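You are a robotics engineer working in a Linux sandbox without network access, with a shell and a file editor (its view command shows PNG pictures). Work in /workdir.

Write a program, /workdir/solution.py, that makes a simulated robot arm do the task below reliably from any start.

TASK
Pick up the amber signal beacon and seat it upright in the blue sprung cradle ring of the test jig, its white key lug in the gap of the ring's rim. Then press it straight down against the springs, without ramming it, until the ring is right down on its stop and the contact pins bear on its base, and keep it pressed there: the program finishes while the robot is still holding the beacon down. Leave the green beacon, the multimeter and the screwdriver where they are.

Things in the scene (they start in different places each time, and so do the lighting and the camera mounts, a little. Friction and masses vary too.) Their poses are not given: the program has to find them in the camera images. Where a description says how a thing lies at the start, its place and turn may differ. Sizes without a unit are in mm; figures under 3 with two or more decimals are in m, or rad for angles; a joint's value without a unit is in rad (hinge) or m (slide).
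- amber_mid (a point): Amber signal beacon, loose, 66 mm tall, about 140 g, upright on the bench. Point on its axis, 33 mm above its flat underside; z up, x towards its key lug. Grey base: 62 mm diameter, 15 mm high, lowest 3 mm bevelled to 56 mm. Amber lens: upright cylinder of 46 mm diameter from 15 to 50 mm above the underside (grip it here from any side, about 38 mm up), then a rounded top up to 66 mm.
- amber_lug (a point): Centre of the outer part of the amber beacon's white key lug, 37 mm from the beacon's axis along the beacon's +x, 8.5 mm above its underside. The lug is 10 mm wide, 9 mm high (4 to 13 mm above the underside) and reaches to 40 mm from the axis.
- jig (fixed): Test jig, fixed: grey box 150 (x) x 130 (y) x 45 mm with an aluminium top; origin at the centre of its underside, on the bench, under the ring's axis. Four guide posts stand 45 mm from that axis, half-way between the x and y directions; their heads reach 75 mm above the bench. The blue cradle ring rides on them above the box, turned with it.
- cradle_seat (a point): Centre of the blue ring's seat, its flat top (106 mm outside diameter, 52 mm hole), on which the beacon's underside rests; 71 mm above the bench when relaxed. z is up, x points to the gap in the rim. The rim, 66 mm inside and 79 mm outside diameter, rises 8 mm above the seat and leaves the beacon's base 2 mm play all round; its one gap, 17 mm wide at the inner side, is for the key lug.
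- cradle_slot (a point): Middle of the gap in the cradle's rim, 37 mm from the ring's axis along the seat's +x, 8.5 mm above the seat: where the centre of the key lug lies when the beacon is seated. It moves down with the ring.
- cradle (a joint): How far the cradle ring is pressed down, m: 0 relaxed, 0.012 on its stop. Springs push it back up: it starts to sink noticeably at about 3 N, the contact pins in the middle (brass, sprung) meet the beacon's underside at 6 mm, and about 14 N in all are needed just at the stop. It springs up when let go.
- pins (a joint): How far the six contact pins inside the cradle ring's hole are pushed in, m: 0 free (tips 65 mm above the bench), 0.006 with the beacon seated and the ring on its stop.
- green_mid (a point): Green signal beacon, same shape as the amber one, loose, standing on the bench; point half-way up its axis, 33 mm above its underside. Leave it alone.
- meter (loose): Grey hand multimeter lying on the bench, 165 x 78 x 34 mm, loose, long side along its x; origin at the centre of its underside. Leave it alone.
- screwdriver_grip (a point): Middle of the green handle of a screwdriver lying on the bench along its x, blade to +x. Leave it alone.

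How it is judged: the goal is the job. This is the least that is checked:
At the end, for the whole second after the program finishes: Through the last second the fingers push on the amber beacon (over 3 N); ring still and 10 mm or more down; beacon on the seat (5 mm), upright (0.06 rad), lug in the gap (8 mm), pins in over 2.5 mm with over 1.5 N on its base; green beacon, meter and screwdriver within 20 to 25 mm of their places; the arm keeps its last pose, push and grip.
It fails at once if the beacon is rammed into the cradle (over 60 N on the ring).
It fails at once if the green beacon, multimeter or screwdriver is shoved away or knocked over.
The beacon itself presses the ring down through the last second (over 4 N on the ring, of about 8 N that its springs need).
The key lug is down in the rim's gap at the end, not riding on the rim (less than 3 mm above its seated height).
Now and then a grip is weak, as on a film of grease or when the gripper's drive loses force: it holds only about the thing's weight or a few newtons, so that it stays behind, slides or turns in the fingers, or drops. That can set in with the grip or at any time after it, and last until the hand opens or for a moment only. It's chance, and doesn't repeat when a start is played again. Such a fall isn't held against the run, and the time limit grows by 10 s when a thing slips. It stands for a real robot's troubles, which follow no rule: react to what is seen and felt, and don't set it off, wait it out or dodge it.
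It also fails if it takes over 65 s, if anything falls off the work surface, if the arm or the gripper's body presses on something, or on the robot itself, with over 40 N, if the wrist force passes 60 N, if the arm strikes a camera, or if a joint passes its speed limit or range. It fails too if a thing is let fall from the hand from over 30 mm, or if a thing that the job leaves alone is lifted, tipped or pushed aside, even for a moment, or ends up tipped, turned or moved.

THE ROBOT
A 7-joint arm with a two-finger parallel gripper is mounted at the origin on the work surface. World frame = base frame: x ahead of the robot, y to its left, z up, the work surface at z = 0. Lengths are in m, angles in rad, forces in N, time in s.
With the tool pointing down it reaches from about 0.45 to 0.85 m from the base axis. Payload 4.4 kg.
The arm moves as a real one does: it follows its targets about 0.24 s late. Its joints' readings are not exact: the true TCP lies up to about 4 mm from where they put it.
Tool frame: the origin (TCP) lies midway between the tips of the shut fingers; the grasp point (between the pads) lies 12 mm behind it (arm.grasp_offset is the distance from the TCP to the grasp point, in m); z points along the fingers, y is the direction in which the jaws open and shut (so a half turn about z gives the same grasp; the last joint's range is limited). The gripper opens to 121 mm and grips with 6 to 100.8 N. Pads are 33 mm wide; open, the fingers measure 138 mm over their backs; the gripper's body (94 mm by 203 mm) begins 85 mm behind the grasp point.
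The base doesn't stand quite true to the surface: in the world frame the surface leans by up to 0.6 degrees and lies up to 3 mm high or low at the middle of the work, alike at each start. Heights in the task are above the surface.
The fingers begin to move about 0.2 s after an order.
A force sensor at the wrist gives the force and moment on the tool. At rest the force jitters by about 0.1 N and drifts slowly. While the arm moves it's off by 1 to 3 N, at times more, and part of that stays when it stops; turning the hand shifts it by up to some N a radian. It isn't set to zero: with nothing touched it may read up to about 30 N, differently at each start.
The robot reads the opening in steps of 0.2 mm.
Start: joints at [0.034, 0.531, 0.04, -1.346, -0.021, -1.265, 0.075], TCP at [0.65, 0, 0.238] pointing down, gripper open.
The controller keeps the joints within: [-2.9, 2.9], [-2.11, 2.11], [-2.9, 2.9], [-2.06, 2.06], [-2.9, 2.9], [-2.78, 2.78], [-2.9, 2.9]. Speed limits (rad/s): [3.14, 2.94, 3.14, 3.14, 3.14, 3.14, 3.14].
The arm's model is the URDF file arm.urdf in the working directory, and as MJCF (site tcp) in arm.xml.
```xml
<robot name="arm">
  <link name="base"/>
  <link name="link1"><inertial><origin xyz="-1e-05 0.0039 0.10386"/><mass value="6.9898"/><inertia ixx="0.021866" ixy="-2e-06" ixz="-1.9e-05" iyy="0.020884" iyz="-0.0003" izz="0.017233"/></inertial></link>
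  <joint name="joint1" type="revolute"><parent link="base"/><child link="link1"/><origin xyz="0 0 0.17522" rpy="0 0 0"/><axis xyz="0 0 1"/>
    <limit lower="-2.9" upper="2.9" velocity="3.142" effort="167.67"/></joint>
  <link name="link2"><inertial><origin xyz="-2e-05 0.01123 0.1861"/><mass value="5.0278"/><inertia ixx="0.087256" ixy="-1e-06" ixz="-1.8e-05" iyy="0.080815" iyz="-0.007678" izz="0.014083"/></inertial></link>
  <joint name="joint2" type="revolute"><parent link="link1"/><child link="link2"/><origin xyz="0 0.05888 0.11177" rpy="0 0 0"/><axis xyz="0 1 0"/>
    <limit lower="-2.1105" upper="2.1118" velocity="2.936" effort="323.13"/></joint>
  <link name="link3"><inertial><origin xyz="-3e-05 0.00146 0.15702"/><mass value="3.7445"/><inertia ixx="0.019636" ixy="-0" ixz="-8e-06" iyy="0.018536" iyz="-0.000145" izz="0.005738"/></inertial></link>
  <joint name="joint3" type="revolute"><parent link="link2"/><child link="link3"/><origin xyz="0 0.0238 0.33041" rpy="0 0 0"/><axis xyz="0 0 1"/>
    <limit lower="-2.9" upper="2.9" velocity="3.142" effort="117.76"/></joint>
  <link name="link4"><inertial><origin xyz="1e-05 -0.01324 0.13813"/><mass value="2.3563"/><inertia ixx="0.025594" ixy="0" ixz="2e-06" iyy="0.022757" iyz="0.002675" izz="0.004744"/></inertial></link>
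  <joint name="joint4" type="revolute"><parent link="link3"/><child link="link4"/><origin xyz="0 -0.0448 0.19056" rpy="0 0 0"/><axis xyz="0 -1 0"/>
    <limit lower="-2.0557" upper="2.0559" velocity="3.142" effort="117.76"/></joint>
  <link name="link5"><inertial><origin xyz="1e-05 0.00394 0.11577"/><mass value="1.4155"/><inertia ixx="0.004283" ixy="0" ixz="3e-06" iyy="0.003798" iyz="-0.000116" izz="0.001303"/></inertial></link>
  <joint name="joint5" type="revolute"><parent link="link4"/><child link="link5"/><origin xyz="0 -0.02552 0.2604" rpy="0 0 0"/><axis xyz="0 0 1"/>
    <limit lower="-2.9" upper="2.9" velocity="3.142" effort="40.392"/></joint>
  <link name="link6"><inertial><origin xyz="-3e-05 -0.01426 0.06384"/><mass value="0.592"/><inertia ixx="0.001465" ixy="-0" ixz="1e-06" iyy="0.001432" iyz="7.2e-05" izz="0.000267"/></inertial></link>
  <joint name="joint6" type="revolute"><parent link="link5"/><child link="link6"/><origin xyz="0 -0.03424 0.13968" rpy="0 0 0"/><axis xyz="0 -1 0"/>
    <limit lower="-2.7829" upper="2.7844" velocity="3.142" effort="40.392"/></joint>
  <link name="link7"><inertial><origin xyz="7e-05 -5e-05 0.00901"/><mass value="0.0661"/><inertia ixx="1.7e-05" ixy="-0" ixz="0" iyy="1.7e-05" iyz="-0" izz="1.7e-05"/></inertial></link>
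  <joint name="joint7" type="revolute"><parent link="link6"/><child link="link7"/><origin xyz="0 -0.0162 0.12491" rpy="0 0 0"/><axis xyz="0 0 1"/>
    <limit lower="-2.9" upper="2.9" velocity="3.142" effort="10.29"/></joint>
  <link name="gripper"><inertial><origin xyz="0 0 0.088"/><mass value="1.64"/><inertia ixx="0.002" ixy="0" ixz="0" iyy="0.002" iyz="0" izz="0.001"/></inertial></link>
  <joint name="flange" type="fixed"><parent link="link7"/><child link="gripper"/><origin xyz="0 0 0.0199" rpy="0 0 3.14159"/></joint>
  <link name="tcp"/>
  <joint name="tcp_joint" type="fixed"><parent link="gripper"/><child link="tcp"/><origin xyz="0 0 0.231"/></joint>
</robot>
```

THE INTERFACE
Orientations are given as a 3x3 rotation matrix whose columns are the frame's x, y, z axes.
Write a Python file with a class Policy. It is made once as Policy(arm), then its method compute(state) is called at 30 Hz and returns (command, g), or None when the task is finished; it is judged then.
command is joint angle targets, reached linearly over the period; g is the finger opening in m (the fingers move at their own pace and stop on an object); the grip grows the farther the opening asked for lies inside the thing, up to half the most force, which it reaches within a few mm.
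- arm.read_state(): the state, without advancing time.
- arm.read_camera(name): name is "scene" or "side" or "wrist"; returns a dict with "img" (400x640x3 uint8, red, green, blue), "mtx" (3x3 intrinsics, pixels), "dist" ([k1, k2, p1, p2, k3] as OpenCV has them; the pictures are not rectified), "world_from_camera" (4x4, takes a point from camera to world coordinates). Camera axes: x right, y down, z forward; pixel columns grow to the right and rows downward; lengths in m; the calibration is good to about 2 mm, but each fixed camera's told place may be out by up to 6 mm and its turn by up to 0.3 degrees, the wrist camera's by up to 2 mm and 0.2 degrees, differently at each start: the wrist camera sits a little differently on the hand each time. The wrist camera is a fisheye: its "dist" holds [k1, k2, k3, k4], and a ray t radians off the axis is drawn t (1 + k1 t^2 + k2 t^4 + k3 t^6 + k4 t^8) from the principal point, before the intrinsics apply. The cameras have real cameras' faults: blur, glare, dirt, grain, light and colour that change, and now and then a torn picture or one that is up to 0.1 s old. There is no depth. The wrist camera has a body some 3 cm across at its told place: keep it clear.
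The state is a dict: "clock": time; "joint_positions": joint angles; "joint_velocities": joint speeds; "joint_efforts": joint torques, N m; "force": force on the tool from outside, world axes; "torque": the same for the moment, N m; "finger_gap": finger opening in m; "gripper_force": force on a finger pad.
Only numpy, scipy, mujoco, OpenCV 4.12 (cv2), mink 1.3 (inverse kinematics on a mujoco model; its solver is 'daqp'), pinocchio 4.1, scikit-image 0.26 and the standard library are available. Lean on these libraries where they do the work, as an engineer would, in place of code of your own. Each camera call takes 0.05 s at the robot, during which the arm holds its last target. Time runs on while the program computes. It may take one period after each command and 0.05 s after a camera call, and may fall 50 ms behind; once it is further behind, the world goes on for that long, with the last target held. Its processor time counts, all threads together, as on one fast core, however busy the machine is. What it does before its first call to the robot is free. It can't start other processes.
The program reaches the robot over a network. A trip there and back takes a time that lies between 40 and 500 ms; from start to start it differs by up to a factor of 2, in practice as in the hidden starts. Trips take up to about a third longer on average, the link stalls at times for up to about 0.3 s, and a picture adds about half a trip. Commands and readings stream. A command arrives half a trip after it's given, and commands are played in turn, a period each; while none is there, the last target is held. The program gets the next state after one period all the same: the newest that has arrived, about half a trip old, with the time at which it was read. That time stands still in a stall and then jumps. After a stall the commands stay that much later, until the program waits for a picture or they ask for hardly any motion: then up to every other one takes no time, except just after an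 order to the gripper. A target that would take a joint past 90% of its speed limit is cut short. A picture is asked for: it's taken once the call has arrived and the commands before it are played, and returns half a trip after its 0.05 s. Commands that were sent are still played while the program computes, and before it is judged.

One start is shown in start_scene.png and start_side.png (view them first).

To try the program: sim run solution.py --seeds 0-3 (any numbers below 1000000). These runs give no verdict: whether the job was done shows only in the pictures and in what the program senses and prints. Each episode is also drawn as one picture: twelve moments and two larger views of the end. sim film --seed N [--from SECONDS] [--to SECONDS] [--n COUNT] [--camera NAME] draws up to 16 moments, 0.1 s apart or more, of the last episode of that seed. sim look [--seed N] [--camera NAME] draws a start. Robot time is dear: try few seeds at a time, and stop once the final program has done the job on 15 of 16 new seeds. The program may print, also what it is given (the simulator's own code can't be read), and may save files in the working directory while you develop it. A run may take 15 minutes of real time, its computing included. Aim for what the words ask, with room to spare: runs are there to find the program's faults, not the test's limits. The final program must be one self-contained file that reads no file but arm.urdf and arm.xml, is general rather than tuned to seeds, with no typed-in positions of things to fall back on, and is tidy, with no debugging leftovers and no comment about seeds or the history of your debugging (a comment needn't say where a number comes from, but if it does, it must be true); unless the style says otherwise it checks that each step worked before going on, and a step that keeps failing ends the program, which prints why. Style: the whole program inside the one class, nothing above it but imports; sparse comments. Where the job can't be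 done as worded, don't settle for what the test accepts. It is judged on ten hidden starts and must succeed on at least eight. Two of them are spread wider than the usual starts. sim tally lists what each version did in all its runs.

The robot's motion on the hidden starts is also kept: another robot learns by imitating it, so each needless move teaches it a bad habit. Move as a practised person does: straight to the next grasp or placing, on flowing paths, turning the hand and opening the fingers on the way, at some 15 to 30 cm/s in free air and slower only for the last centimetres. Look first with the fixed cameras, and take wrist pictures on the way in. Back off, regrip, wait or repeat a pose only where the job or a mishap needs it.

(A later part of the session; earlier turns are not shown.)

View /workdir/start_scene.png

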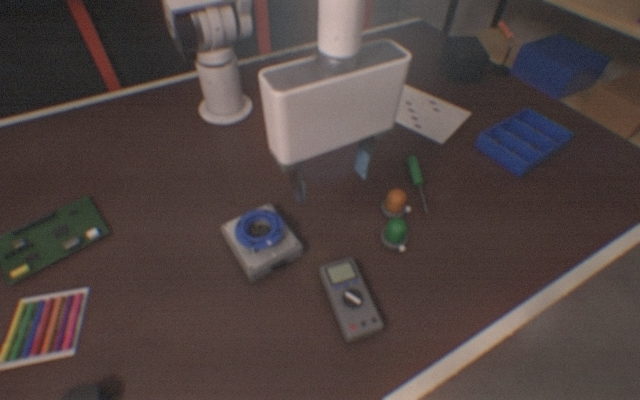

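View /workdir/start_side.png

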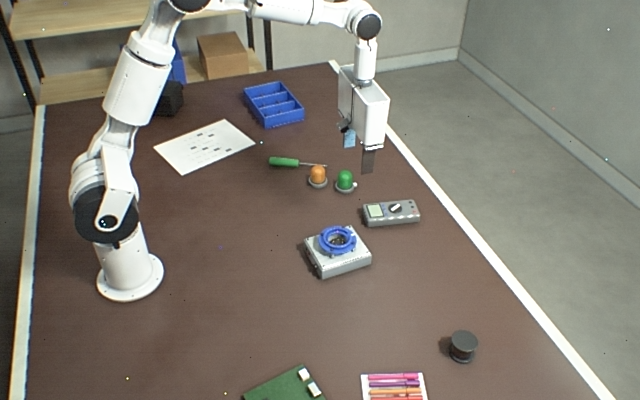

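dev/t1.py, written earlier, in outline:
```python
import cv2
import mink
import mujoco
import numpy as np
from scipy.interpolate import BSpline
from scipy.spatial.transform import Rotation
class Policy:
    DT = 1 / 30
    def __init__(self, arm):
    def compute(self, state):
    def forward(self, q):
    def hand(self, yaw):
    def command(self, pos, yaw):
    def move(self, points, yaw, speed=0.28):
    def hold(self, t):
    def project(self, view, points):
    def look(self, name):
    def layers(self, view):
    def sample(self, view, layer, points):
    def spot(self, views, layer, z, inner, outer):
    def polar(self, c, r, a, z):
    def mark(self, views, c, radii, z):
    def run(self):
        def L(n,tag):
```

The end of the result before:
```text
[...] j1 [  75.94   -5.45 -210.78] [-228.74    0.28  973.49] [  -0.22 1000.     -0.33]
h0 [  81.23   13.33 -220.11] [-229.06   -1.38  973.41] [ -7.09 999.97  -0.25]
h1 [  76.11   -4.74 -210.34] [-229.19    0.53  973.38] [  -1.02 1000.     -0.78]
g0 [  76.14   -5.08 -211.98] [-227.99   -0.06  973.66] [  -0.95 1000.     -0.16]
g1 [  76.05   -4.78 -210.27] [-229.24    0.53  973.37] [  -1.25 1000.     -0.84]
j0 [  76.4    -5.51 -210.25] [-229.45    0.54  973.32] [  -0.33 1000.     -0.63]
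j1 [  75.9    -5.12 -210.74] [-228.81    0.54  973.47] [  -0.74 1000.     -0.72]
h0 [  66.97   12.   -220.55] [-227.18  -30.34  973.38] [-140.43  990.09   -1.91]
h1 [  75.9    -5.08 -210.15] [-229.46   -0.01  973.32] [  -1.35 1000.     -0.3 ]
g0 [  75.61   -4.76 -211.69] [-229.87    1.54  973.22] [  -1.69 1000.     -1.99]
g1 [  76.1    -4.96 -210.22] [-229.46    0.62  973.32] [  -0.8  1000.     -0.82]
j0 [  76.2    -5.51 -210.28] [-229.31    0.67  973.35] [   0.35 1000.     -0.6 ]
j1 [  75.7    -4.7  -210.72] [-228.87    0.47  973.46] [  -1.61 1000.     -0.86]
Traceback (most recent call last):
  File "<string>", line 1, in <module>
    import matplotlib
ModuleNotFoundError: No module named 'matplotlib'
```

```bash
cd /workdir; cat > dev/f1.py <<'E'
import sys;sys.path.insert(0,'dev')
import pickle,glob,numpy as np,time,cv2
from t1 import Policy
np.set_printoptions(precision=1,suppress=True,linewidth=200)
class A:
    def read_state(s): return L['tr'][0][0]
rows=[]
for f in sorted(glob.glob('data/r*.pkl')):
    L=pickle.load(open(f,'rb'));P=Policy(A())
    print([round(float(s[0]['gripper_force']),1) for s in L['tr'][::10]],L['tr'][-1][0]['finger_gap'])
    r=[]
    for t,v,pos,yaw in L['views']:
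        if t in('h1','g0','j0') :
            P.layers(v);R,G,B=cv2.split(v['rgb'])
            r.append(cv2.resize(v['img'][170:280,265:350,::-1],None,fx=6,fy=6,interpolation=cv2.INTER_CUBIC))
            if t=='j0': r.append(cv2.resize(np.dstack([(R-B)[170:280,265:350]+100]*3).clip(0,255).astype('u1'),None,fx=6,fy=6,interpolation=cv2.INTER_CUBIC))
    rows.append(np.hstack(r))
cv2.imwrite('pics/a.png',np.vstack(rows[:2]))
E
python dev/f1.py; sim film --seed 0 --from 4.4 --to 4.8 --n 1 --camera wrist
```

View /workdir/pics/a.png

```text
[0.0, 0.0, 0.0, 0.0, 0.0, 0.0, 0.0, 0.0, 0.0, 0.0, 0.0, 0.0, 0.0, 50.4, 24.4, 24.4, 24.4, 24.4, 24.4, 24.4, 24.4, 24.4, 24.4, 24.4, 24.4, 24.4, 24.4, 24.4, 24.4, 24.4] 0.045276000000000004
[0.0, 0.0, 0.0, 0.0, 0.0, 0.0, 0.0, 0.0, 0.0, 0.0, 0.0, 2.6, 50.4, 50.4, 50.4, 50.4, 50.4, 50.4, 50.4, 50.4, 50.4, 50.4, 50.4, 50.4] 0.045122
[0.0, 0.0, 0.0, 0.0, 0.0, 0.0, 0.0, 0.0, 0.0, 0.0, 0.0, 0.0, 50.4, 50.4, 50.4, 50.4, 50.4, 50.4, 50.4, 50.4, 50.4, 50.4, 50.4, 50.4, 50.4] 0.045276000000000004
picture: /workdir/pics/part_0_0.png
```

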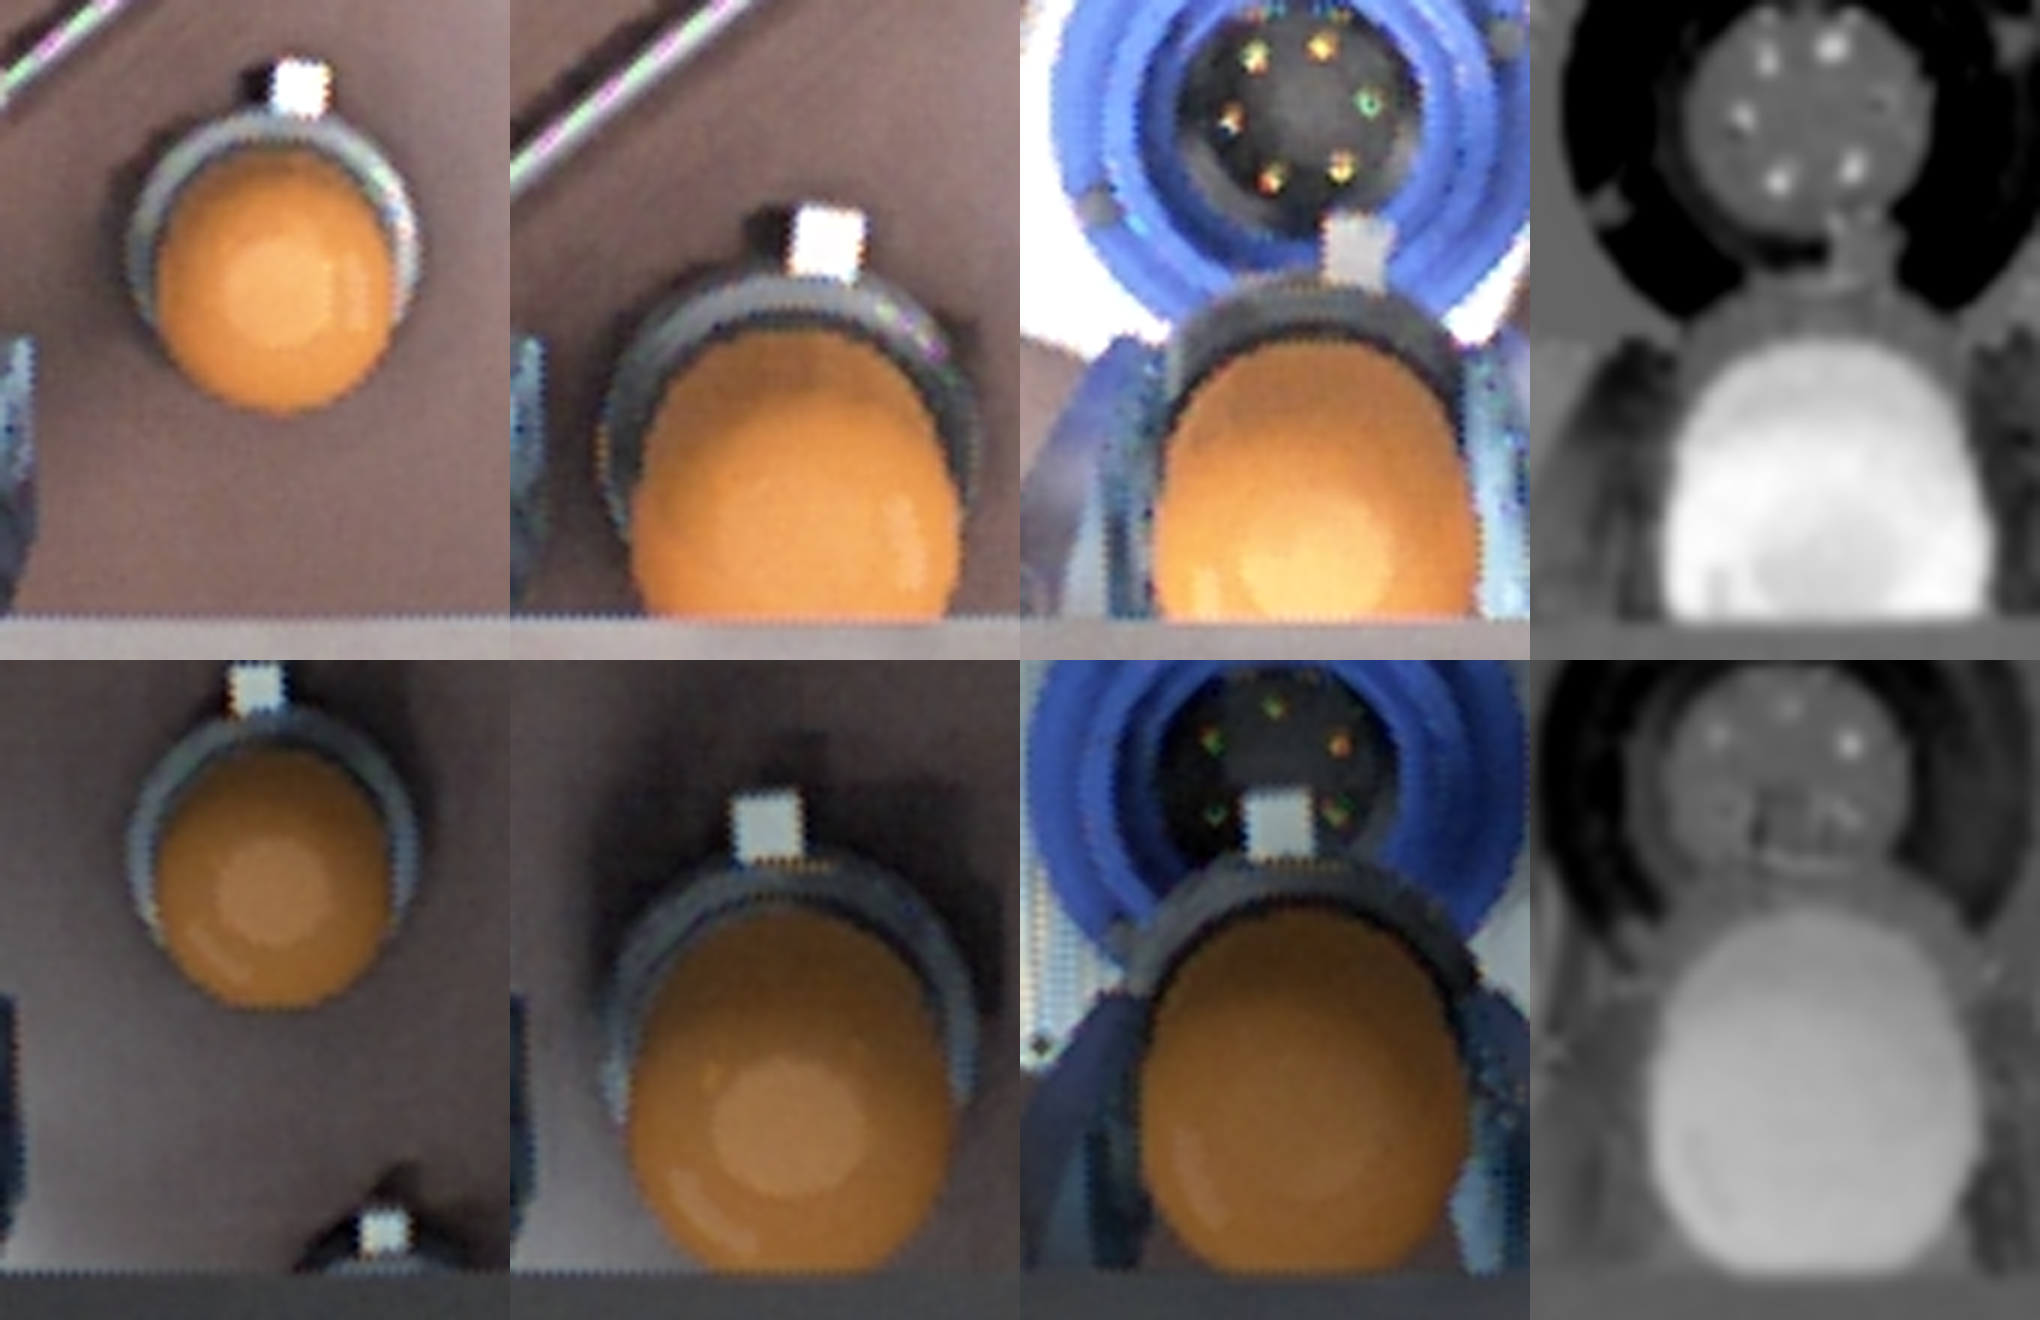

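```bash
cd /workdir; cat > dev/fit.py <<'E'

    def rings(self, profile):
        a = np.linspace(0, 2 * np.pi, 48, endpoint=False)
        return np.vstack([self.polar((0, 0), r, a, z) for r, z in profile])

    def fit_outline(self, view, layer, cloud, guess, sigma, axis, last_row, reaches):
        from scipy.optimize import least_squares
        def place(p, points):
            return Rotation.from_rotvec(p[3] * axis).apply(points) + p[:3]
        guess = np.r_[guess, 0, 0]; p = guess.copy()
        for reach in reaches:
            uv = self.project(view, place(p, cloud)).astype(np.float32)
            hull = cv2.convexHull(uv, returnPoints=False)[:, 0]
            hull = np.r_[hull, hull[0]]
            side = np.diff(uv[hull], axis=0)
            length = np.r_[0, np.cumsum(np.linalg.norm(side, axis=1))]
            at = (np.arange(90) + 0.5) / 90 * length[-1]
            points = np.stack([np.interp(at, length, c) for c in cloud[hull].T], 1)
            normal = side[np.searchsorted(length, at) - 1] @ [[0, -1], [1, 0]]
            normal /= np.linalg.norm(normal, axis=1)[:, None]
            uv = self.project(view, place(p, points))
            seen = uv[:, 1] < last_row
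            points, normal, uv = points[seen], normal[seen], uv[seen]
            steps = np.arange(-reach - 1, reach + 1.01, 0.25)
            rays = (uv[:, None] + normal[:, None] * steps[:, None]).astype(np.float32)
            values = cv2.remap(view[layer], rays, None, cv2.INTER_CUBIC)
            fall = values[:, :-8] - values[:, 8:]
            edge = uv + normal * steps[4:-4][fall.argmax(1), None]
            strength = fall.max(1)
            weight = np.clip(strength / max(np.median(strength), 1), 0, 1)
            def misses(p):
                return np.sum((self.project(view, place(p, points)) - edge) * normal, 1) + p[4]
            p = least_squares(lambda p: np.r_[weight * misses(p) / 0.6, (p - guess) / sigma], p, x_scale=sigma, loss=lambda z: self.loss(z,len(weight)), max_nfev=10, ftol=1e-3).x
        self.dbg=(edge,self.project(view, place(p, points)))
        return p, np.mean((abs(misses(p)) < 1) & (strength > 4)), np.std(np.clip(misses(p),-1,1)), np.median(strength)

    def loss(self,z,n):
        rho=np.array([np.log1p(z),1/(1+z),-1/(1+z)**2]); rho[0,n:]=z[n:];rho[1,n:]=1;rho[2,n:]=0
        return rho
E
cat dev/base.py dev/run1.py dev/fit.py > dev/t1.py
cat > dev/f2.py <<'E'
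import sys;sys.path.insert(0,'dev')
import pickle,glob,numpy as np,time,cv2
from t1 import Policy
np.set_printoptions(precision=1,suppress=True,linewidth=200)
class A:
    def read_state(s): return L['tr'][0][0]
rows=[]
for f in sorted(glob.glob('data/r*.pkl')):
    L=pickle.load(open(f,'rb'));P=Policy(A())
    lens=P.rings([(.023,.0175)]+[(.023*np.cos(a),.05+.016*np.sin(a)) for a in np.linspace(0,1.2,6)])
    ring=P.rings([(.053,0),(.053,-.004)])
    r=[]
    for t,v,pos,yaw in L['views']:
        if len(v['dist'])==5: continue
        P.layers(v);R,G,B=cv2.split(v['rgb']);v['warm']=R-B;v['cool']=B-(R+G)/2;v['nr']=-R
        H=P.hand(yaw);im=cv2.resize(v['img'][130:290,215:405,::-1],None,fx=3,fy=3,interpolation=cv2.INTER_CUBIC)
        def draw():
            for pts,c in zip(P.dbg,[(0,255,0),(0,0,255)]):
                for q in pts: cv2.circle(im,tuple(np.int32((q+.5-[215,130])*3)),1,c,-1)
        g=np.r_[L['b'],0] if t[0] in 'hg' else pos-[0,0,.0265]
        for name,sig in (('zfix',[.01,.01,.0001,.0001,1]),('zfree',[.01,.01,.02,.0001,.01]),('both',[.01,.01,.02,.0001,1])):
            t0=time.process_time()
            p,q,sd,st=P.fit_outline(v,'warm',lens,g,np.array(sig),H[:,1],266,(8,3,2))
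            print(t,'lens',name,H.T@(p[:3]-g)*1e3,'bias %.2f q %.2f sd %.2f st %.0f t %.3f'%(p[4],q,sd,st,time.process_time()-t0))
        draw()
        if t[0]=='j':
          for lay in('nr','cool'):
            for name,sig in (('zfix',[.01,.01,.0001,.0001,1]),('zfree',[.01,.01,.02,.0001,.01])):
                g=np.r_[L['j'],.071]
                p,q,sd,st=P.fit_outline(v,lay,ring,g,np.array(sig),H[:,1],220,(8,3,2))
                print(t,'RING',lay,name,H.T@(p[:3]-g)*1e3,'bias %.2f q %.2f sd %.2f st %.0f'%(p[4],q,sd,st))
          draw()
        if t in('h1','j0','j1'): r.append(im)
    rows.append(np.hstack(r));print()
cv2.imwrite('pics/a.png',np.vstack(rows))
E
python dev/f2.py
```

View /workdir/pics/a.png

```text
h0 lens zfix [-9.3 -2.4  0. ] bias -0.32 q 1.00 sd 0.36 st 53 t 0.036
h0 lens zfree [-10.6  -1.9   4.6] bias -0.00 q 1.00 sd 0.35 st 53 t 0.024
h0 lens both [-9.7 -2.3  1.4] bias -0.20 q 1.00 sd 0.36 st 53 t 0.019
h1 lens zfix [-9.4 -2.6  0. ] bias -0.34 q 1.00 sd 0.30 st 56 t 0.020
h1 lens zfree [-10.5  -2.5   4.5] bias -0.00 q 1.00 sd 0.30 st 57 t 0.020
h1 lens both [-10.   -2.6   2.3] bias -0.18 q 1.00 sd 0.29 st 57 t 0.019
g0 lens zfix [-10.   -1.6   0. ] bias -0.04 q 0.98 sd 0.40 st 51 t 0.022
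g0 lens zfree [-10.1  -1.6  -0.2] bias 0.00 q 0.98 sd 0.40 st 51 t 0.025
g0 lens both [-11.1  -1.6   2.3] bias 0.35 q 0.98 sd 0.40 st 52 t 0.022
g1 lens zfix [-10.6   0.1   0. ] bias 0.08 q 0.96 sd 0.41 st 56 t 0.028
g1 lens zfree [-10.6   0.1   0.2] bias 0.00 q 0.96 sd 0.39 st 56 t 0.022
g1 lens both [-12.5   0.2   4.6] bias 0.59 q 0.96 sd 0.39 st 56 t 0.025
j0 lens zfix [ 1.4 -1.2  0. ] bias -0.71 q 0.57 sd 0.79 st 51 t 0.024
j0 lens zfree [-1.2 -1.1  8.1] bias -0.00 q 0.39 sd 0.84 st 52 t 0.027
j0 lens both [-1.2 -1.1  8.4] bias -0.01 q 0.39 sd 0.85 st 52 t 0.019
j0 RING nr zfix [ 5.9 -1.1  0. ] bias -0.93 q 0.97 sd 0.29 st 86
j0 RING nr zfree [ 5.  -1.   6.7] bias -0.00 q 0.97 sd 0.30 st 86
j0 RING cool zfix [ 5.8 -1.1  0. ] bias -0.98 q 0.97 sd 0.31 st 57
j0 RING cool zfree [ 4.9 -1.1  7.4] bias -0.00 q 0.97 sd 0.30 st 58
j1 lens zfix [-11.   -0.4   0. ] bias 0.16 q 1.00 sd 0.40 st 62 t 0.021
j1 lens zfree [-10.5  -0.5  -1.3] bias 0.00 q 0.96 sd 0.41 st 63 t 0.018
j1 lens both [-11.9  -0.4   1.9] bias 0.51 q 1.00 sd 0.37 st 63 t 0.014
j1 RING nr zfix [ 6.1 -0.9  0. ] bias -1.19 q 0.96 sd 0.34 st 85
j1 RING nr zfree [ 4.3 -0.8  7.1] bias -0.00 q 0.96 sd 0.35 st 85
j1 RING cool zfix [ 5.8 -0.8  0. ] bias -1.08 q 0.98 sd 0.33 st 54
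j1 RING cool zfree [ 4.1 -0.7  7.4] bias -0.00 q 0.96 sd 0.36 st 54

h0 lens zfix [ 3.1 -2.   0. ] bias -0.43 q 1.00 sd 0.41 st 38 t 0.023
h0 lens zfree [ 1.7 -2.3  5.9] bias -0.00 q 0.99 sd 0.40 st 38 t 0.019
h0 lens both [ 2.8 -2.   1.2] bias -0.30 q 0.99 sd 0.41 st 38 t 0.020
h1 lens zfix [ 3.4 -2.3  0. ] bias -0.47 q 0.99 sd 0.34 st 39 t 0.021
h1 lens zfree [ 2.  -2.3  6.5] bias -0.00 q 0.99 sd 0.33 st 38 t 0.019
h1 lens both [ 2.2 -2.3  5.8] bias -0.05 q 0.99 sd 0.31 st 39 t 0.022
g0 lens zfix [ 3.3 -2.5  0. ] bias -0.57 q 0.99 sd 0.41 st 28 t 0.021
g0 lens zfree [ 1.8 -2.5  4. ] bias 0.00 q 0.99 sd 0.36 st 29 t 0.020
g0 lens both [ 0.9 -2.4  6.3] bias 0.33 q 1.00 sd 0.37 st 29 t 0.022
g1 lens zfix [ 3.5 -1.6  0. ] bias -0.29 q 0.97 sd 0.40 st 36 t 0.023
g1 lens zfree [ 2.8 -1.6  2.1] bias 0.00 q 0.97 sd 0.41 st 37 t 0.018
g1 lens both [ 2.3 -1.6  3.4] bias 0.21 q 1.00 sd 0.40 st 37 t 0.016
j0 lens zfix [ 4.  -2.5  0. ] bias -0.32 q 0.96 sd 0.41 st 34 t 0.019
j0 lens zfree [ 3.1 -2.4  2.3] bias 0.00 q 0.96 sd 0.44 st 33 t 0.019
j0 lens both [ 1.7 -2.4  5.7] bias 0.55 q 0.97 sd 0.42 st 34 t 0.015
j0 RING nr zfix [ 5.1 -6.1  0. ] bias -0.44 q 0.90 sd 0.45 st 42
j0 RING nr zfree [ 4.7 -6.1  3.4] bias -0.00 q 0.86 sd 0.47 st 42
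j0 RING cool zfix [ 4.8 -6.2  0. ] bias -0.60 q 0.99 sd 0.31 st 35
j0 RING cool zfree [ 4.3 -6.3  4.6] bias -0.00 q 0.99 sd 0.27 st 35
j1 lens zfix [ 3.7 -2.   0. ] bias -0.36 q 0.97 sd 0.40 st 36 t 0.019
j1 lens zfree [ 2.8 -2.   2.5] bias 0.00 q 1.00 sd 0.39 st 36 t 0.016
j1 lens both [ 0.6 -1.9  8.4] bias 0.82 q 0.97 sd 0.39 st 36 t 0.017
j1 RING nr zfix [ 5.5 -5.9  0. ] bias -0.78 q 0.85 sd 0.46 st 34
j1 RING nr zfree [ 4.4 -5.9  5.4] bias 0.00 q 0.85 sd 0.44 st 34
j1 RING cool zfix [ 4.9 -5.9  0. ] bias -0.68 q 1.00 sd 0.32 st 35
j1 RING cool zfree [ 3.8 -6.   4.4] bias -0.00 q 1.00 sd 0.36 st 34

h0 lens zfix [-7.1 -2.5  0. ] bias -0.54 q 0.87 sd 0.53 st 42 t 0.026
h0 lens zfree [-8.7 -2.9  7.7] bias -0.00 q 0.86 sd 0.54 st 43 t 0.021
h0 lens both [-7.7 -2.7  2.5] bias -0.39 q 0.87 sd 0.54 st 42 t 0.019
h1 lens zfix [-6.6 -2.3  0. ] bias -0.39 q 0.93 sd 0.42 st 51 t 0.025
h1 lens zfree [-7.9 -2.3  5.1] bias -0.00 q 0.93 sd 0.43 st 51 t 0.019
h1 lens both [-7.  -2.3  1.8] bias -0.26 q 0.93 sd 0.42 st 51 t 0.019
g0 lens zfix [-6.1 -1.6  0. ] bias -0.20 q 0.98 sd 0.35 st 49 t 0.021
g0 lens zfree [-6.8 -1.6  1.9] bias 0.00 q 0.97 sd 0.39 st 49 t 0.018
g0 lens both [-7.  -1.6  2.2] bias 0.09 q 0.98 sd 0.35 st 49 t 0.021
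g1 lens zfix [-6.7  0.   0. ] bias -0.04 q 0.93 sd 0.40 st 56 t 0.019
g1 lens zfree [-6.9  0.1  0.6] bias 0.00 q 0.98 sd 0.38 st 56 t 0.021
g1 lens both [-7.3  0.1  1.6] bias 0.14 q 0.96 sd 0.38 st 56 t 0.015
j0 lens zfix [-6.2 -0.3  0. ] bias -0.29 q 0.98 sd 0.39 st 40 t 0.018
j0 lens zfree [-7.  -0.2  2.3] bias 0.00 q 0.97 sd 0.39 st 40 t 0.020
j0 lens both [-7.4 -0.2  3. ] bias 0.10 q 0.98 sd 0.41 st 40 t 0.017
j0 RING nr zfix [-0.2  1.8  0. ] bias -0.63 q 0.92 sd 0.42 st 65
j0 RING nr zfree [-1.   1.8  4.9] bias -0.00 q 0.94 sd 0.38 st 66
j0 RING cool zfix [-0.4  1.8  0. ] bias -0.71 q 0.97 sd 0.38 st 43
j0 RING cool zfree [-1.2  1.9  5.2] bias -0.00 q 0.95 sd 0.39 st 43
j1 lens zfix [-6.7  0.5  0. ] bias -0.26 q 0.95 sd 0.50 st 42 t 0.016
j1 lens zfree [-7.5  0.6  2.4] bias 0.00 q 0.95 sd 0.46 st 42 t 0.016
j1 lens both [-7.7  0.6  2.9] bias 0.09 q 0.95 sd 0.50 st 42 t 0.015
j1 RING nr zfix [-1.2  2.3  0. ] bias -0.13 q 0.93 sd 0.49 st 40
j1 RING nr zfree [-1.5  2.4  1.3] bias -0.00 q 0.91 sd 0.51 st 39
j1 RING cool zfix [-1.   2.3  0. ] bias -0.44 q 0.86 sd 0.52 st 32
j1 RING cool zfree [-1.7  2.4  3.2] bias -0.00 q 0.88 sd 0.50 st 31
```

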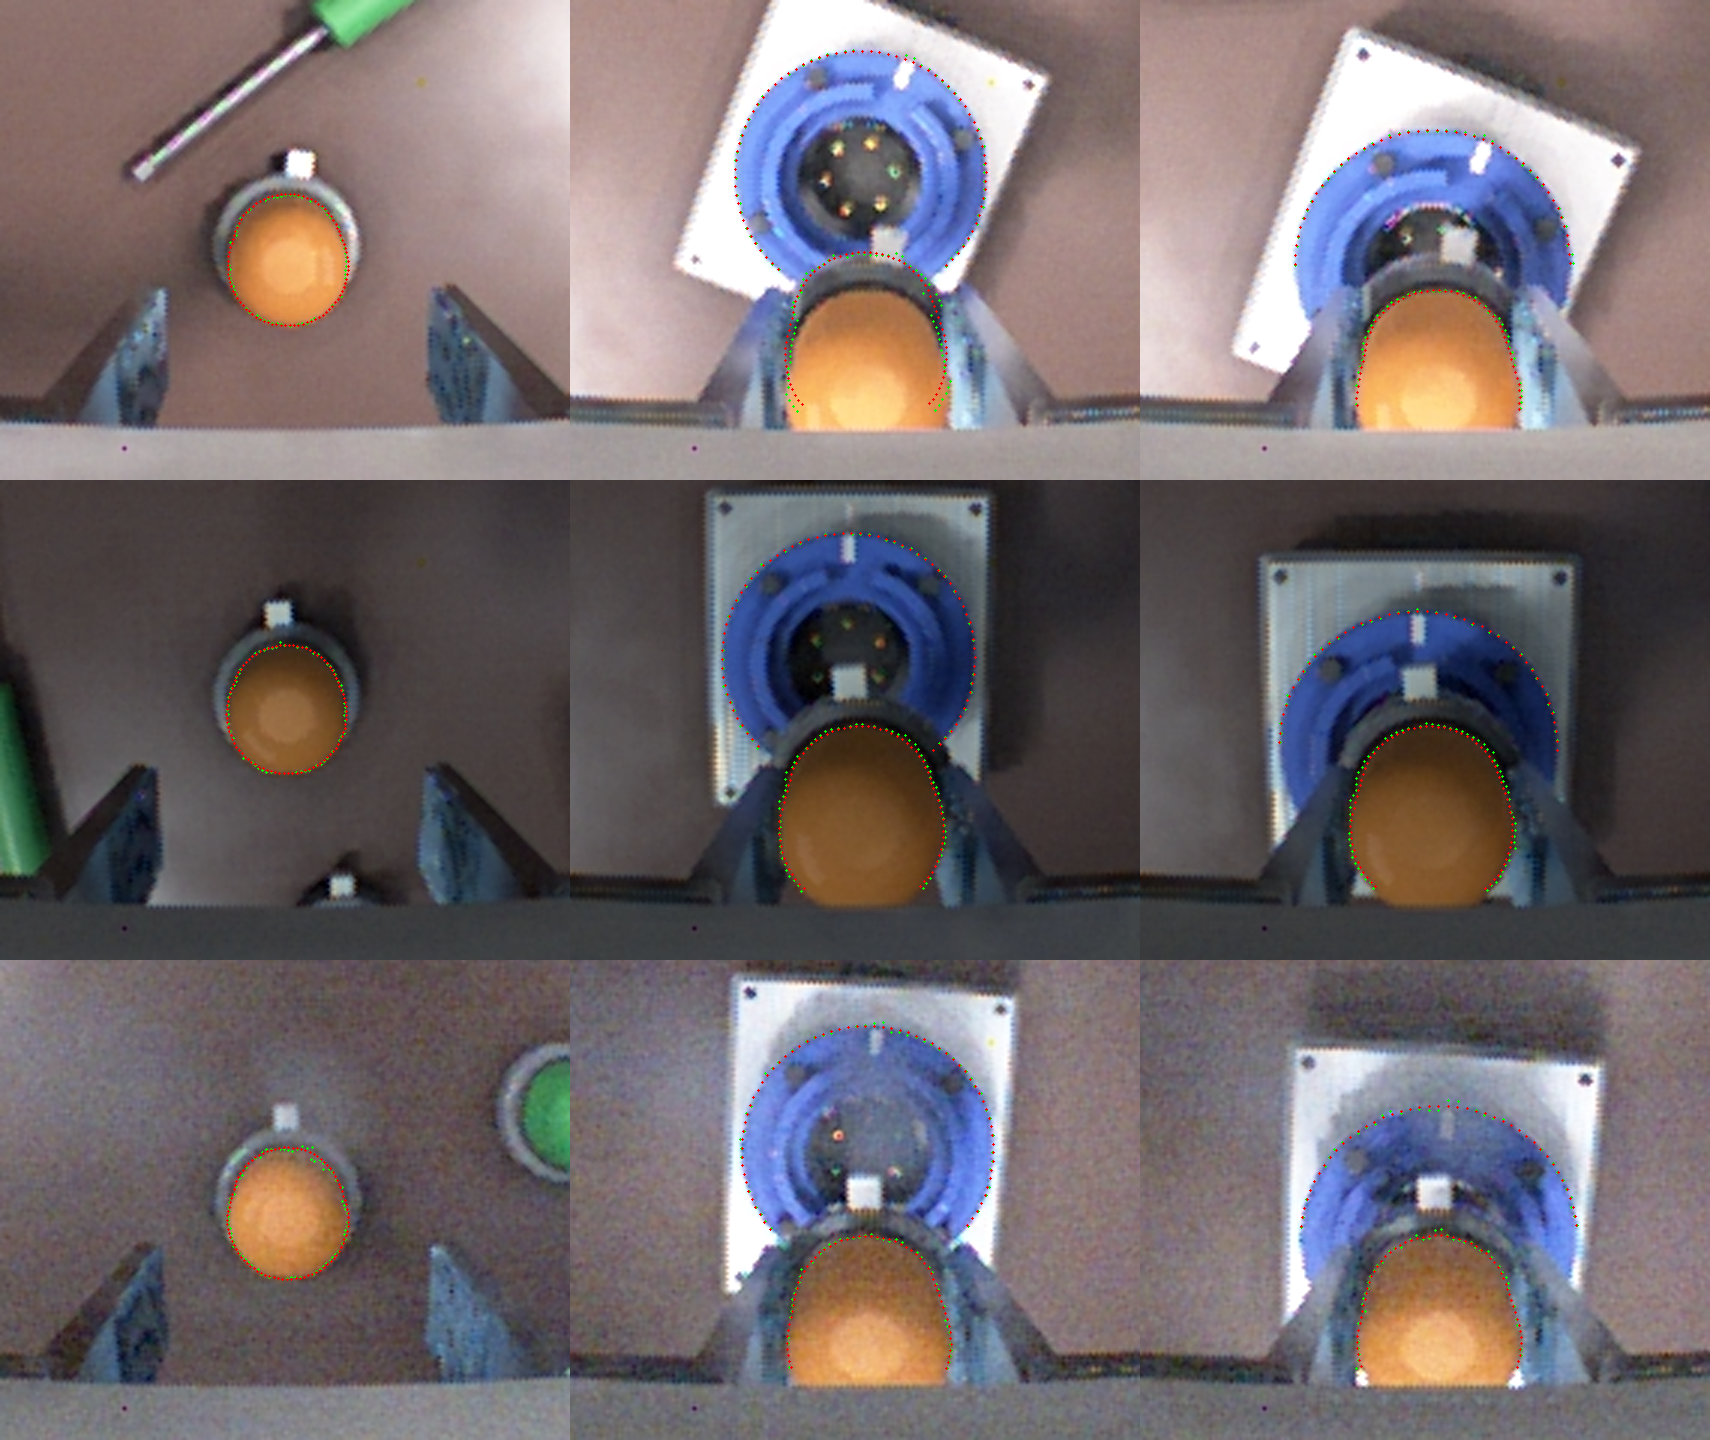

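```bash
cd /workdir; cat > solution.py <<'E'
from types import SimpleNamespace

import cv2
import mink
import mujoco
import numpy as np
from scipy.interpolate import BSpline
from scipy.optimize import least_squares
from scipy.spatial.transform import Rotation


class Policy:
    """Seats the amber beacon in the jig's cradle and holds it down on the stop."""

    DT = 1 / 30
    UP = np.array([0.0, 0.0, 1.0])
    SEAT_HEIGHT = 0.071
    TRAVEL = 0.012
    GRIP_HEIGHT = 0.038
    OPEN, SHUT = 0.080, 0.030
    FIRM_GRIP = 38.0
    PRESS_FORCE = 24.0

    class Failure(Exception):
        pass

    def __init__(self, arm):
        cv2.setNumThreads(1)
        self.arm = arm
        self.model = mujoco.MjModel.from_xml_path("arm.xml")
        self.data = mujoco.MjData(self.model)
        self.config = mink.Configuration(self.model)
        self.reach = mink.FrameTask("tcp", "site", position_cost=1.0, orientation_cost=0.5)
        self.posture = mink.PostureTask(self.model, cost=[0, 0, 0.002, 0, 0, 0, 0])
        self.limits = [mink.ConfigurationLimit(self.model, min_distance_from_limits=0.03)]

        dome = [(0.023 * np.cos(a), 0.050 + 0.016 * np.sin(a)) for a in np.linspace(0, 1.2, 6)]
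        self.lens_shape = self.revolve([(0.023, 0.0175), *dome])
        self.ring_shape = self.revolve([(0.053, 0.0), (0.053, -0.004)])
        self.tip_height = self.GRIP_HEIGHT - arm.grasp_offset

        self.state = arm.read_state()
        self.config.update(self.state["joint_positions"])
        self.posture.set_target(self.state["joint_positions"])
        self.pos, self.yaw = self.measured_pose()
        self.opening = self.state["finger_gap"]
        self.script = self.run()

    def compute(self, state):
        self.state = state
        return next(self.script, None)

    # ---- The job ----

    def run(self):
        try:
            views = [self.look("scene"), self.look("side")]
            self.jig = self.locate_jig(views)
            beacon = self.locate_beacon(views)
            yield from self.pick(beacon)
            yield from self.carry()
            yield from self.seat()
        except self.Failure as failure:
            print(f"Stopped: {failure}")

    def pick(self, beacon):
        self.opening = self.OPEN
        yaw = self.choose_yaw(beacon)
        yield from self.move([beacon.pos + 0.11 * self.UP - 0.015 * self.heading(yaw)], yaw)
        yield from self.hold(0.2)
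        beacon = self.measure_beacon(self.look("wrist"), beacon.pos)
        yaw = self.choose_yaw(beacon)
        grip = beacon.pos + self.tip_height * self.UP
        yield from self.move([grip + 0.06 * self.UP, grip + 0.03 * self.UP, grip], yaw, speed=0.18)
        yield from self.hold(0.1)
        self.opening = self.SHUT
        yield from self.hold(1.5, until=lambda: self.state["gripper_force"] > self.FIRM_GRIP)
        self.lug_in_hand = self.wrap(beacon.yaw - yaw)

    def carry(self):
        yaw = self.reachable_yaw(self.jig.yaw - self.lug_in_hand, self.jig.pos)
        goal = self.jig.pos + (self.tip_height + 0.055) * self.UP - 0.035 * self.heading(yaw)
        top = np.array([*self.pos[:2], goal[2]])
        yield from self.move([top, top + 0.1 * (goal - top) + 0.02 * self.UP, goal], yaw)
        yield from self.hold(0.3)

    def seat(self):
        view = self.look("wrist")
        beacon = self.measure_beacon(view, view.hand - self.tip_height * self.UP)
        ring = self.measure_ring(view, self.jig.pos)
        turn = self.wrap(ring.yaw - beacon.yaw)
        goal = ring.pos + Rotation.from_rotvec(turn * self.UP).apply(view.hand - beacon.pos)
        self.goal = goal
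        yield from self.move([goal + 0.04 * self.UP, goal + 0.02 * self.UP], view.yaw + turn, speed=0.12)
        zero = self.state["force"]
        while self.pos[2] > goal[2] + 0.002:
            yield self.command(self.pos - 0.02 * self.DT * self.UP, self.yaw)
            zero = 0.8 * zero + 0.2 * self.state["force"]
        while self.state["force"][2] - zero[2] < 17 and self.pos[2] > goal[2] - 0.03:
            yield self.command(self.pos - 0.002 * self.DT * self.UP, self.yaw)
        yield from self.hold(1.5)
        view = self.look("wrist")
        beacon = self.measure_beacon(view, view.hand - self.tip_height * self.UP)
        ring = self.measure_ring(view, ring.pos - self.TRAVEL * self.UP)

    def choose_yaw(self, beacon):
        """Hand yaw that keeps the lug in the wrist camera's view and needs the least turning."""
        def cost(yaw):
            offset = self.wrap(beacon.yaw - yaw)
            final = self.reachable_yaw(self.jig.yaw - offset, self.jig.pos)
            return abs(yaw - self.yaw) + 0.5 * abs(final - yaw) + 1.5 * offset**2

        options = np.arctan2(beacon.pos[1], beacon.pos[0]) + np.arange(-2.7, 2.71, 0.02)
        return min(options[abs(self.wrap(beacon.yaw - options)) < 0.55], key=cost)

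    def reachable_yaw(self, yaw, pos):
        azimuth = np.arctan2(pos[1], pos[0])
        return azimuth + self.wrap(yaw - azimuth)

    # ---- Motion ----

    def measured_pose(self):
        self.data.qpos[:] = self.state["joint_positions"]
        mujoco.mj_kinematics(self.model, self.data)
        tcp = self.data.site("tcp")
        return tcp.xpos.copy(), np.arctan2(tcp.xmat[3], tcp.xmat[0])

    def command(self, pos, yaw):
        self.pos, self.yaw = pos, yaw
        rotation = mink.SO3.from_rpy_radians(np.pi, 0.0, yaw)
        self.reach.set_target(mink.SE3.from_rotation_and_translation(rotation, pos))
        for _ in range(2):
            velocity = mink.solve_ik(self.config, [self.reach, self.posture], self.DT, "daqp",
                                     damping=1e-5, limits=self.limits)
            self.config.integrate_inplace(velocity, self.DT)
        return self.config.q.copy(), self.opening

    def move(self, controls, yaw, speed=0.3):
        """Follow a Bezier curve from the present target, turning on the way."""
        controls = np.array([self.pos, *controls])
        count = len(controls)
        path = BSpline([0] * count + [1] * count, controls, count - 1)(np.linspace(0, 1, 100))
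        length = np.r_[0, np.cumsum(np.linalg.norm(np.diff(path, axis=0), axis=1))]
        start, turn = self.yaw, yaw - self.yaw
        duration = max(1.5 * length[-1] / speed, 1.5 * abs(turn) / 1.8, 0.4)
        for t in np.linspace(0, 1, round(duration / self.DT) + 1)[1:]:
            share = t * t * (3 - 2 * t)
            pos = np.array([np.interp(share * length[-1], length, axis) for axis in path.T])
            yield self.command(pos, start + share * turn)

    def hold(self, duration, until=lambda: False):
        for _ in range(round(duration / self.DT)):
            if until():
                return
            yield self.command(self.pos, self.yaw)

    # ---- Vision ----

    def look(self, name):
        shot = self.arm.read_camera(name)
        self.state = self.arm.read_state()
        hand, yaw = self.measured_pose()
        r, g, b = cv2.split(cv2.GaussianBlur(shot["img"].astype(np.float32), (0, 0), 0.7))
        level = cv2.max(cv2.max(r, g), b) + 20
        return SimpleNamespace(
            pose=shot["world_from_camera"], mtx=shot["mtx"], dist=shot["dist"],
            hand=hand, yaw=self.yaw + self.wrap(yaw - self.yaw),
            amber=cv2.min(r - b, 2.2 * (g - b)).clip(0) / level,
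            blue=(b - cv2.max(r, g)).clip(0) / level,
            warm=(r - b).clip(0), cool=b - (r + g) / 2,
            white=np.log(cv2.min(cv2.min(r, g), b) + 10))

    def locate_jig(self, views):
        pos, score = self.find_blob(views, "blue", (0.62, 0.0, 0.074), (0.36, 0.52), 0.027, 0.052)
        yaw, contrast = self.find_white(views, pos, (0.043, 0.048), -0.003, 0.35)
        print("jig", pos, score, yaw, contrast)
        return SimpleNamespace(pos=np.array([*pos[:2], self.SEAT_HEIGHT]), yaw=yaw)

    def locate_beacon(self, views):
        pos, score = self.find_blob(views, "amber", (0.62, 0.0, 0.039), (0.36, 0.52), 0.0, 0.024)
        pos[2] = 0.0
        yaw, contrast = self.find_white(views, pos, (0.035, 0.038), 0.010, 0.35)
        print("beacon", pos, score, yaw, contrast)
        return SimpleNamespace(pos=pos, yaw=yaw)

    def measure_beacon(self, view, near):
        blob, score = self.find_blob([view], "amber", near + 0.039 * self.UP, (0.05, 0.05), 0.0, 0.024)
        pos, fit = self.fit_outline(view, view.warm, self.lens_shape, blob - 0.039 * self.UP, 266)
        yaw, contrast = self.find_white([view], pos, (0.034, 0.036, 0.038), 0.013, 0.28)
        print("lens", pos, pos - view.hand, score, fit, yaw, yaw - view.yaw, contrast)
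        return SimpleNamespace(pos=pos, yaw=yaw)

    def measure_ring(self, view, near):
        blob, score = self.find_blob([view], "blue", near, (0.025, 0.025), 0.027, 0.052)
        pos, fit = self.fit_outline(view, view.cool, self.ring_shape, near, 216)
        yaw, contrast = self.find_white([view], pos, (0.043, 0.045, 0.047, 0.049), 0.0, 0.14)
        print("ring", pos, blob, score, fit, yaw, contrast)
        return SimpleNamespace(pos=pos, yaw=yaw)

    def find_blob(self, views, layer, centre, extent, inner, outer):
        """Best match of a coloured disc or ring on the level plane through `centre`."""
        step, margin = 0.003, 24
        axes = [c + step * np.arange(-round(e / step) - margin, round(e / step) + margin + 1)
                for c, e in zip(centre, extent)]
        grid = np.stack(np.meshgrid(*axes, centre[2], indexing="ij"), -1)[:, :, 0]
        radius = step * np.hypot(*np.mgrid[-margin:margin + 1, -margin:margin + 1])
        on = (radius >= inner) & (radius < outer)
        off = (radius < inner - 0.005) | ((radius > outer + 0.005) & (radius < margin * step))
        kernel = cv2.GaussianBlur(on / on.sum() - off / off.sum(), (0, 0), 1.5)
        plan = np.mean([self.sample(view, getattr(view, layer), grid) for view in views], axis=0)
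        inside = np.s_[margin:-margin, margin:-margin]
        score = cv2.filter2D(plan, -1, kernel)[inside]
        best = np.unravel_index(score.argmax(), score.shape)
        return grid[inside][best].copy(), score[best]

    def find_white(self, views, centre, radii, height, width):
        """Bearing from `centre` of a white patch about `width` rad wide."""
        angles = np.radians(np.arange(-180, 180, 0.5))
        points = centre + self.circle(np.array(radii)[:, None], angles, height)
        shift = round(width / np.radians(0.5))
        score = 0
        for view in views:
            profile = self.sample(view, view.white, points).mean(0)
            profile = np.mean([np.roll(profile, k) for k in range(-(shift // 3), shift // 3 + 1)], axis=0)
            score += (profile - np.maximum(np.roll(profile, shift), np.roll(profile, -shift))).clip(0)
        return angles[score.argmax()], score.max()

    def fit_outline(self, view, layer, shape, guess, last_row):
        """Shift a convex shape until its outline lies on the picture's edges."""
        guess = np.r_[guess, 0.0]
        sigma = np.array([0.02, 0.02, 0.004, 0.3])
        fit = guess
        for reach in (9, 4, 2):
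            hull = cv2.convexHull(self.project(view, shape + fit[:3]).astype(np.float32), returnPoints=False)
            corners = shape[np.r_[hull[:, 0], hull[0]]]
            sides = np.diff(self.project(view, corners + fit[:3]), axis=0)
            length = np.r_[0, np.cumsum(np.linalg.norm(sides, axis=1))]
            along = (np.arange(90) + 0.5) / 90 * length[-1]
            points = np.stack([np.interp(along, length, axis) for axis in corners.T], 1)
            normals = sides[np.searchsorted(length, along) - 1] @ [[0, -1], [1, 0]]
            normals /= np.linalg.norm(normals, axis=1)[:, None]
            pixels = self.project(view, points + fit[:3])
            seen = pixels[:, 1] < last_row
            if seen.sum() < 20:
                return guess[:3], 0.0
            points, normals, pixels = points[seen], normals[seen], pixels[seen]

            steps = np.arange(-reach - 1, reach + 1.01, 0.25)
            rays = (pixels[:, None] + normals[:, None] * steps[:, None]).astype(np.float32)
            values = cv2.remap(layer, rays, None, cv2.INTER_CUBIC)
            fall = values[:, :-8] - values[:, 8:]
            edges = pixels + normals * steps[4:-4][fall.argmax(1), None]
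            strength = fall.max(1)
            weight = np.clip(strength / max(np.median(strength), 1), 0, 1)

            def misses(p):
                return np.sum((self.project(view, points + p[:3]) - edges) * normals, 1) + p[3]

            fit = least_squares(lambda p: np.r_[weight * np.arctan(misses(p)) / 0.7, (p - guess) / sigma],
                                fit, x_scale=sigma, max_nfev=10, ftol=1e-3).x
        return fit[:3], np.mean((abs(misses(fit)) < 1.2) & (strength > 3))

    def sample(self, view, layer, points):
        pixels = self.project(view, points).astype(np.float32)
        return cv2.remap(layer, pixels, None, cv2.INTER_LINEAR, borderMode=cv2.BORDER_REPLICATE)

    @staticmethod
    def project(view, points):
        p = (points - view.pose[:3, 3]) @ view.pose[:3, :3]
        r = np.hypot(p[..., 0], p[..., 1]) + 1e-9
        if len(view.dist) == 4:
            angle = np.arctan2(r, p[..., 2])
            scale = angle * np.polyval([*view.dist[::-1], 1], angle**2) / r
        else:
            scale = np.polyval([*view.dist[[4, 1, 0]], 1], (r / p[..., 2]) ** 2) / p[..., 2]
        return p[..., :2] * scale[..., None] * view.mtx.diagonal()[:2] + view.mtx[:2, 2]

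    # ---- Geometry ----

    def revolve(self, profile):
        angles = np.linspace(0, 2 * np.pi, 48, endpoint=False)
        return np.vstack([self.circle(radius, angles, height) for radius, height in profile])

    @staticmethod
    def circle(radius, angle, height):
        return np.stack(np.broadcast_arrays(radius * np.cos(angle), radius * np.sin(angle), height), -1)

    @staticmethod
    def heading(yaw):
        return np.array([np.cos(yaw), np.sin(yaw), 0.0])

    @staticmethod
    def wrap(angle):
        return (angle + np.pi) % (2 * np.pi) - np.pi
E
cat > dev/logger.py <<'E'


_Base = Policy
class Policy(_Base):
    def __init__(self, arm):
        import pickle, time
        np.set_printoptions(precision=4, suppress=True, linewidth=200)
        log = self._log = {'shots': [], 'tr': []}
        outer = self
        class Spy:
            grasp_offset = arm.grasp_offset
            def read_state(s): return arm.read_state()
            def read_camera(s, n):
                v = arm.read_camera(n); log['shots'].append((n, v, arm.read_state(), outer.yaw)); return v
        super().__init__(Spy())
        self._name = 'data/e%.3f.pkl' % time.time()
    def compute(self, state):
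        import pickle
        try:
            c = super().compute(state)
        except Exception:
            pickle.dump(self._log, open(self._name, 'wb')); raise
        self._log['tr'].append((state, self.pos.copy(), self.yaw, self.opening, self.measured_pose()[0]))
        if c is None:
            self._log['goal'] = getattr(self, 'goal', None)
            print('log', self._name, 'end', state['clock'])
            pickle.dump(self._log, open(self._name, 'wb'))
        return c
E
cat > dev/go.sh <<'E'
#!/bin/bash
cd /workdir; cat solution.py dev/logger.py $2 > dev/t.py; sim run dev/t.py --seeds $1 | tee -a dev/all.log
E
chmod +x dev/go.sh; dev/go.sh 2,3,4
```

```text
seed 2: ran (20.12 s, 0.06 s of it while the program computed)
  peaks (forces smoothed over 0.04 s; joint_speed as a share of its limit): {'wrist_N': 25.03, 'joint_speed': 0.71}
  printed:
    jig [ 0.575 -0.126  0.074] 0.23106268 -0.39269908169872414 0.7317872
    beacon [0.542 0.105 0.   ] 0.3359325 -2.731440279371126 0.8146887
    lens [ 0.5425  0.1023 -0.0038] [-0.011  -0.013  -0.1148] 0.3724834 1.0 -2.609267231731523 -0.23040585833744354 1.1411729
    lens [ 0.5394 -0.1176  0.1248] [-0.001   0.0012 -0.0277] 0.38921162 1.0 -0.3665191429188092 -0.18500198930099926 0.91017294
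    ring [ 0.5704 -0.1327  0.0681] [ 0.572 -0.132  0.071] 0.18804765 1.0 -0.39269908169872414 0.84343815
    lens [ 0.5708 -0.1339  0.0544] [-0.0006  0.0001 -0.0277] 0.4174118 1.0 -0.4014257279586958 -0.19342162159854237 1.3150163
    ring [ 0.5698 -0.1323  0.0567] [ 0.5734 -0.1327  0.0561] 0.14185463 0.9722222222222222 -0.39269908169872414 0.85909414
    log data/e1799217858.653.pkl end 18.4583
seed 3: ran (18.65 s, 0.06 s of it while the program computed)
  peaks (forces smoothed over 0.04 s; joint_speed as a share of its limit): {'wrist_N': 23.34, 'joint_speed': 0.33}
  printed:
    jig [ 0.521 -0.132  0.074] 0.15179482 0.12217304763960307 0.46546078
    beacon [0.677 0.141 0.   ] 0.30945605 1.213003830136059 0.59474754
    lens [ 0.6787  0.1401 -0.0021] [ 0.012   0.0119 -0.1138] 0.5007813 1.0 1.239183768915974 0.36674918481942465 1.3389621
    lens [ 0.4877 -0.122   0.125 ] [ 0.0001  0.0016 -0.0275] 0.5129662 1.0 0.11344640137963143 0.32425933928003053 1.3246479
    ring [ 0.5183 -0.1317  0.0683] [ 0.521 -0.132  0.071] 0.22511436 1.0 0.10471975511965978 0.9200001
    lens [ 0.5176 -0.1325  0.0545] [-0.0006  0.0008 -0.0283] 0.51771736 1.0 0.09599310885968812 0.31533674158955805 1.4970498
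    ring [ 0.5177 -0.1316  0.057 ] [ 0.5213 -0.1317  0.0563] 0.16178432 1.0 0.10471975511965978 0.9166975
    log data/e1799217858.653.pkl end 16.9917
seed 4: ran (20.19 s, 0.06 s of it while the program computed)
  peaks (forces smoothed over 0.04 s; joint_speed as a share of its limit): {'wrist_N': 22.79, 'joint_speed': 0.48}
  printed:
    jig [ 0.512 -0.21   0.074] 0.15044379 -0.3141592653589793 0.546252
    beacon [0.653 0.192 0.   ] 0.30155438 2.3649211364523164 0.6579256
    lens [ 0.6634  0.1861 -0.0029] [ 0.0041  0.0081 -0.1138] 0.43856758 1.0 2.452187599052033 0.4362041733331079 1.2752662
    lens [ 0.4845 -0.1864  0.1226] [-0.0001  0.0014 -0.0299] 0.46098366 1.0 -0.30543261909900765 0.3431520622814689 0.8739195
    ring [ 0.5188 -0.2079  0.0649] [ 0.521 -0.207  0.071] 0.23260815 1.0 -0.41015237421866746 0.69203997
    lens [ 0.5184 -0.2091  0.0517] [-0.0006  0.0004 -0.0301] 0.47577175 0.9848484848484849 -0.4188790204786391 0.33446328860212493 1.4793565
    ring [ 0.5178 -0.2076  0.0531] [ 0.5218 -0.2109  0.0529] 0.14988382 1.0 -0.4014257279586958 0.9350109
    log data/e1799217858.653.pkl end 18.4917
seed 2 drawn, picture: /workdir/pics/film_16_2.png
seed 3 drawn, picture: /workdir/pics/film_16_3.png
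seed 4 drawn, picture: /workdir/pics/film_16_4.png
3 run
```

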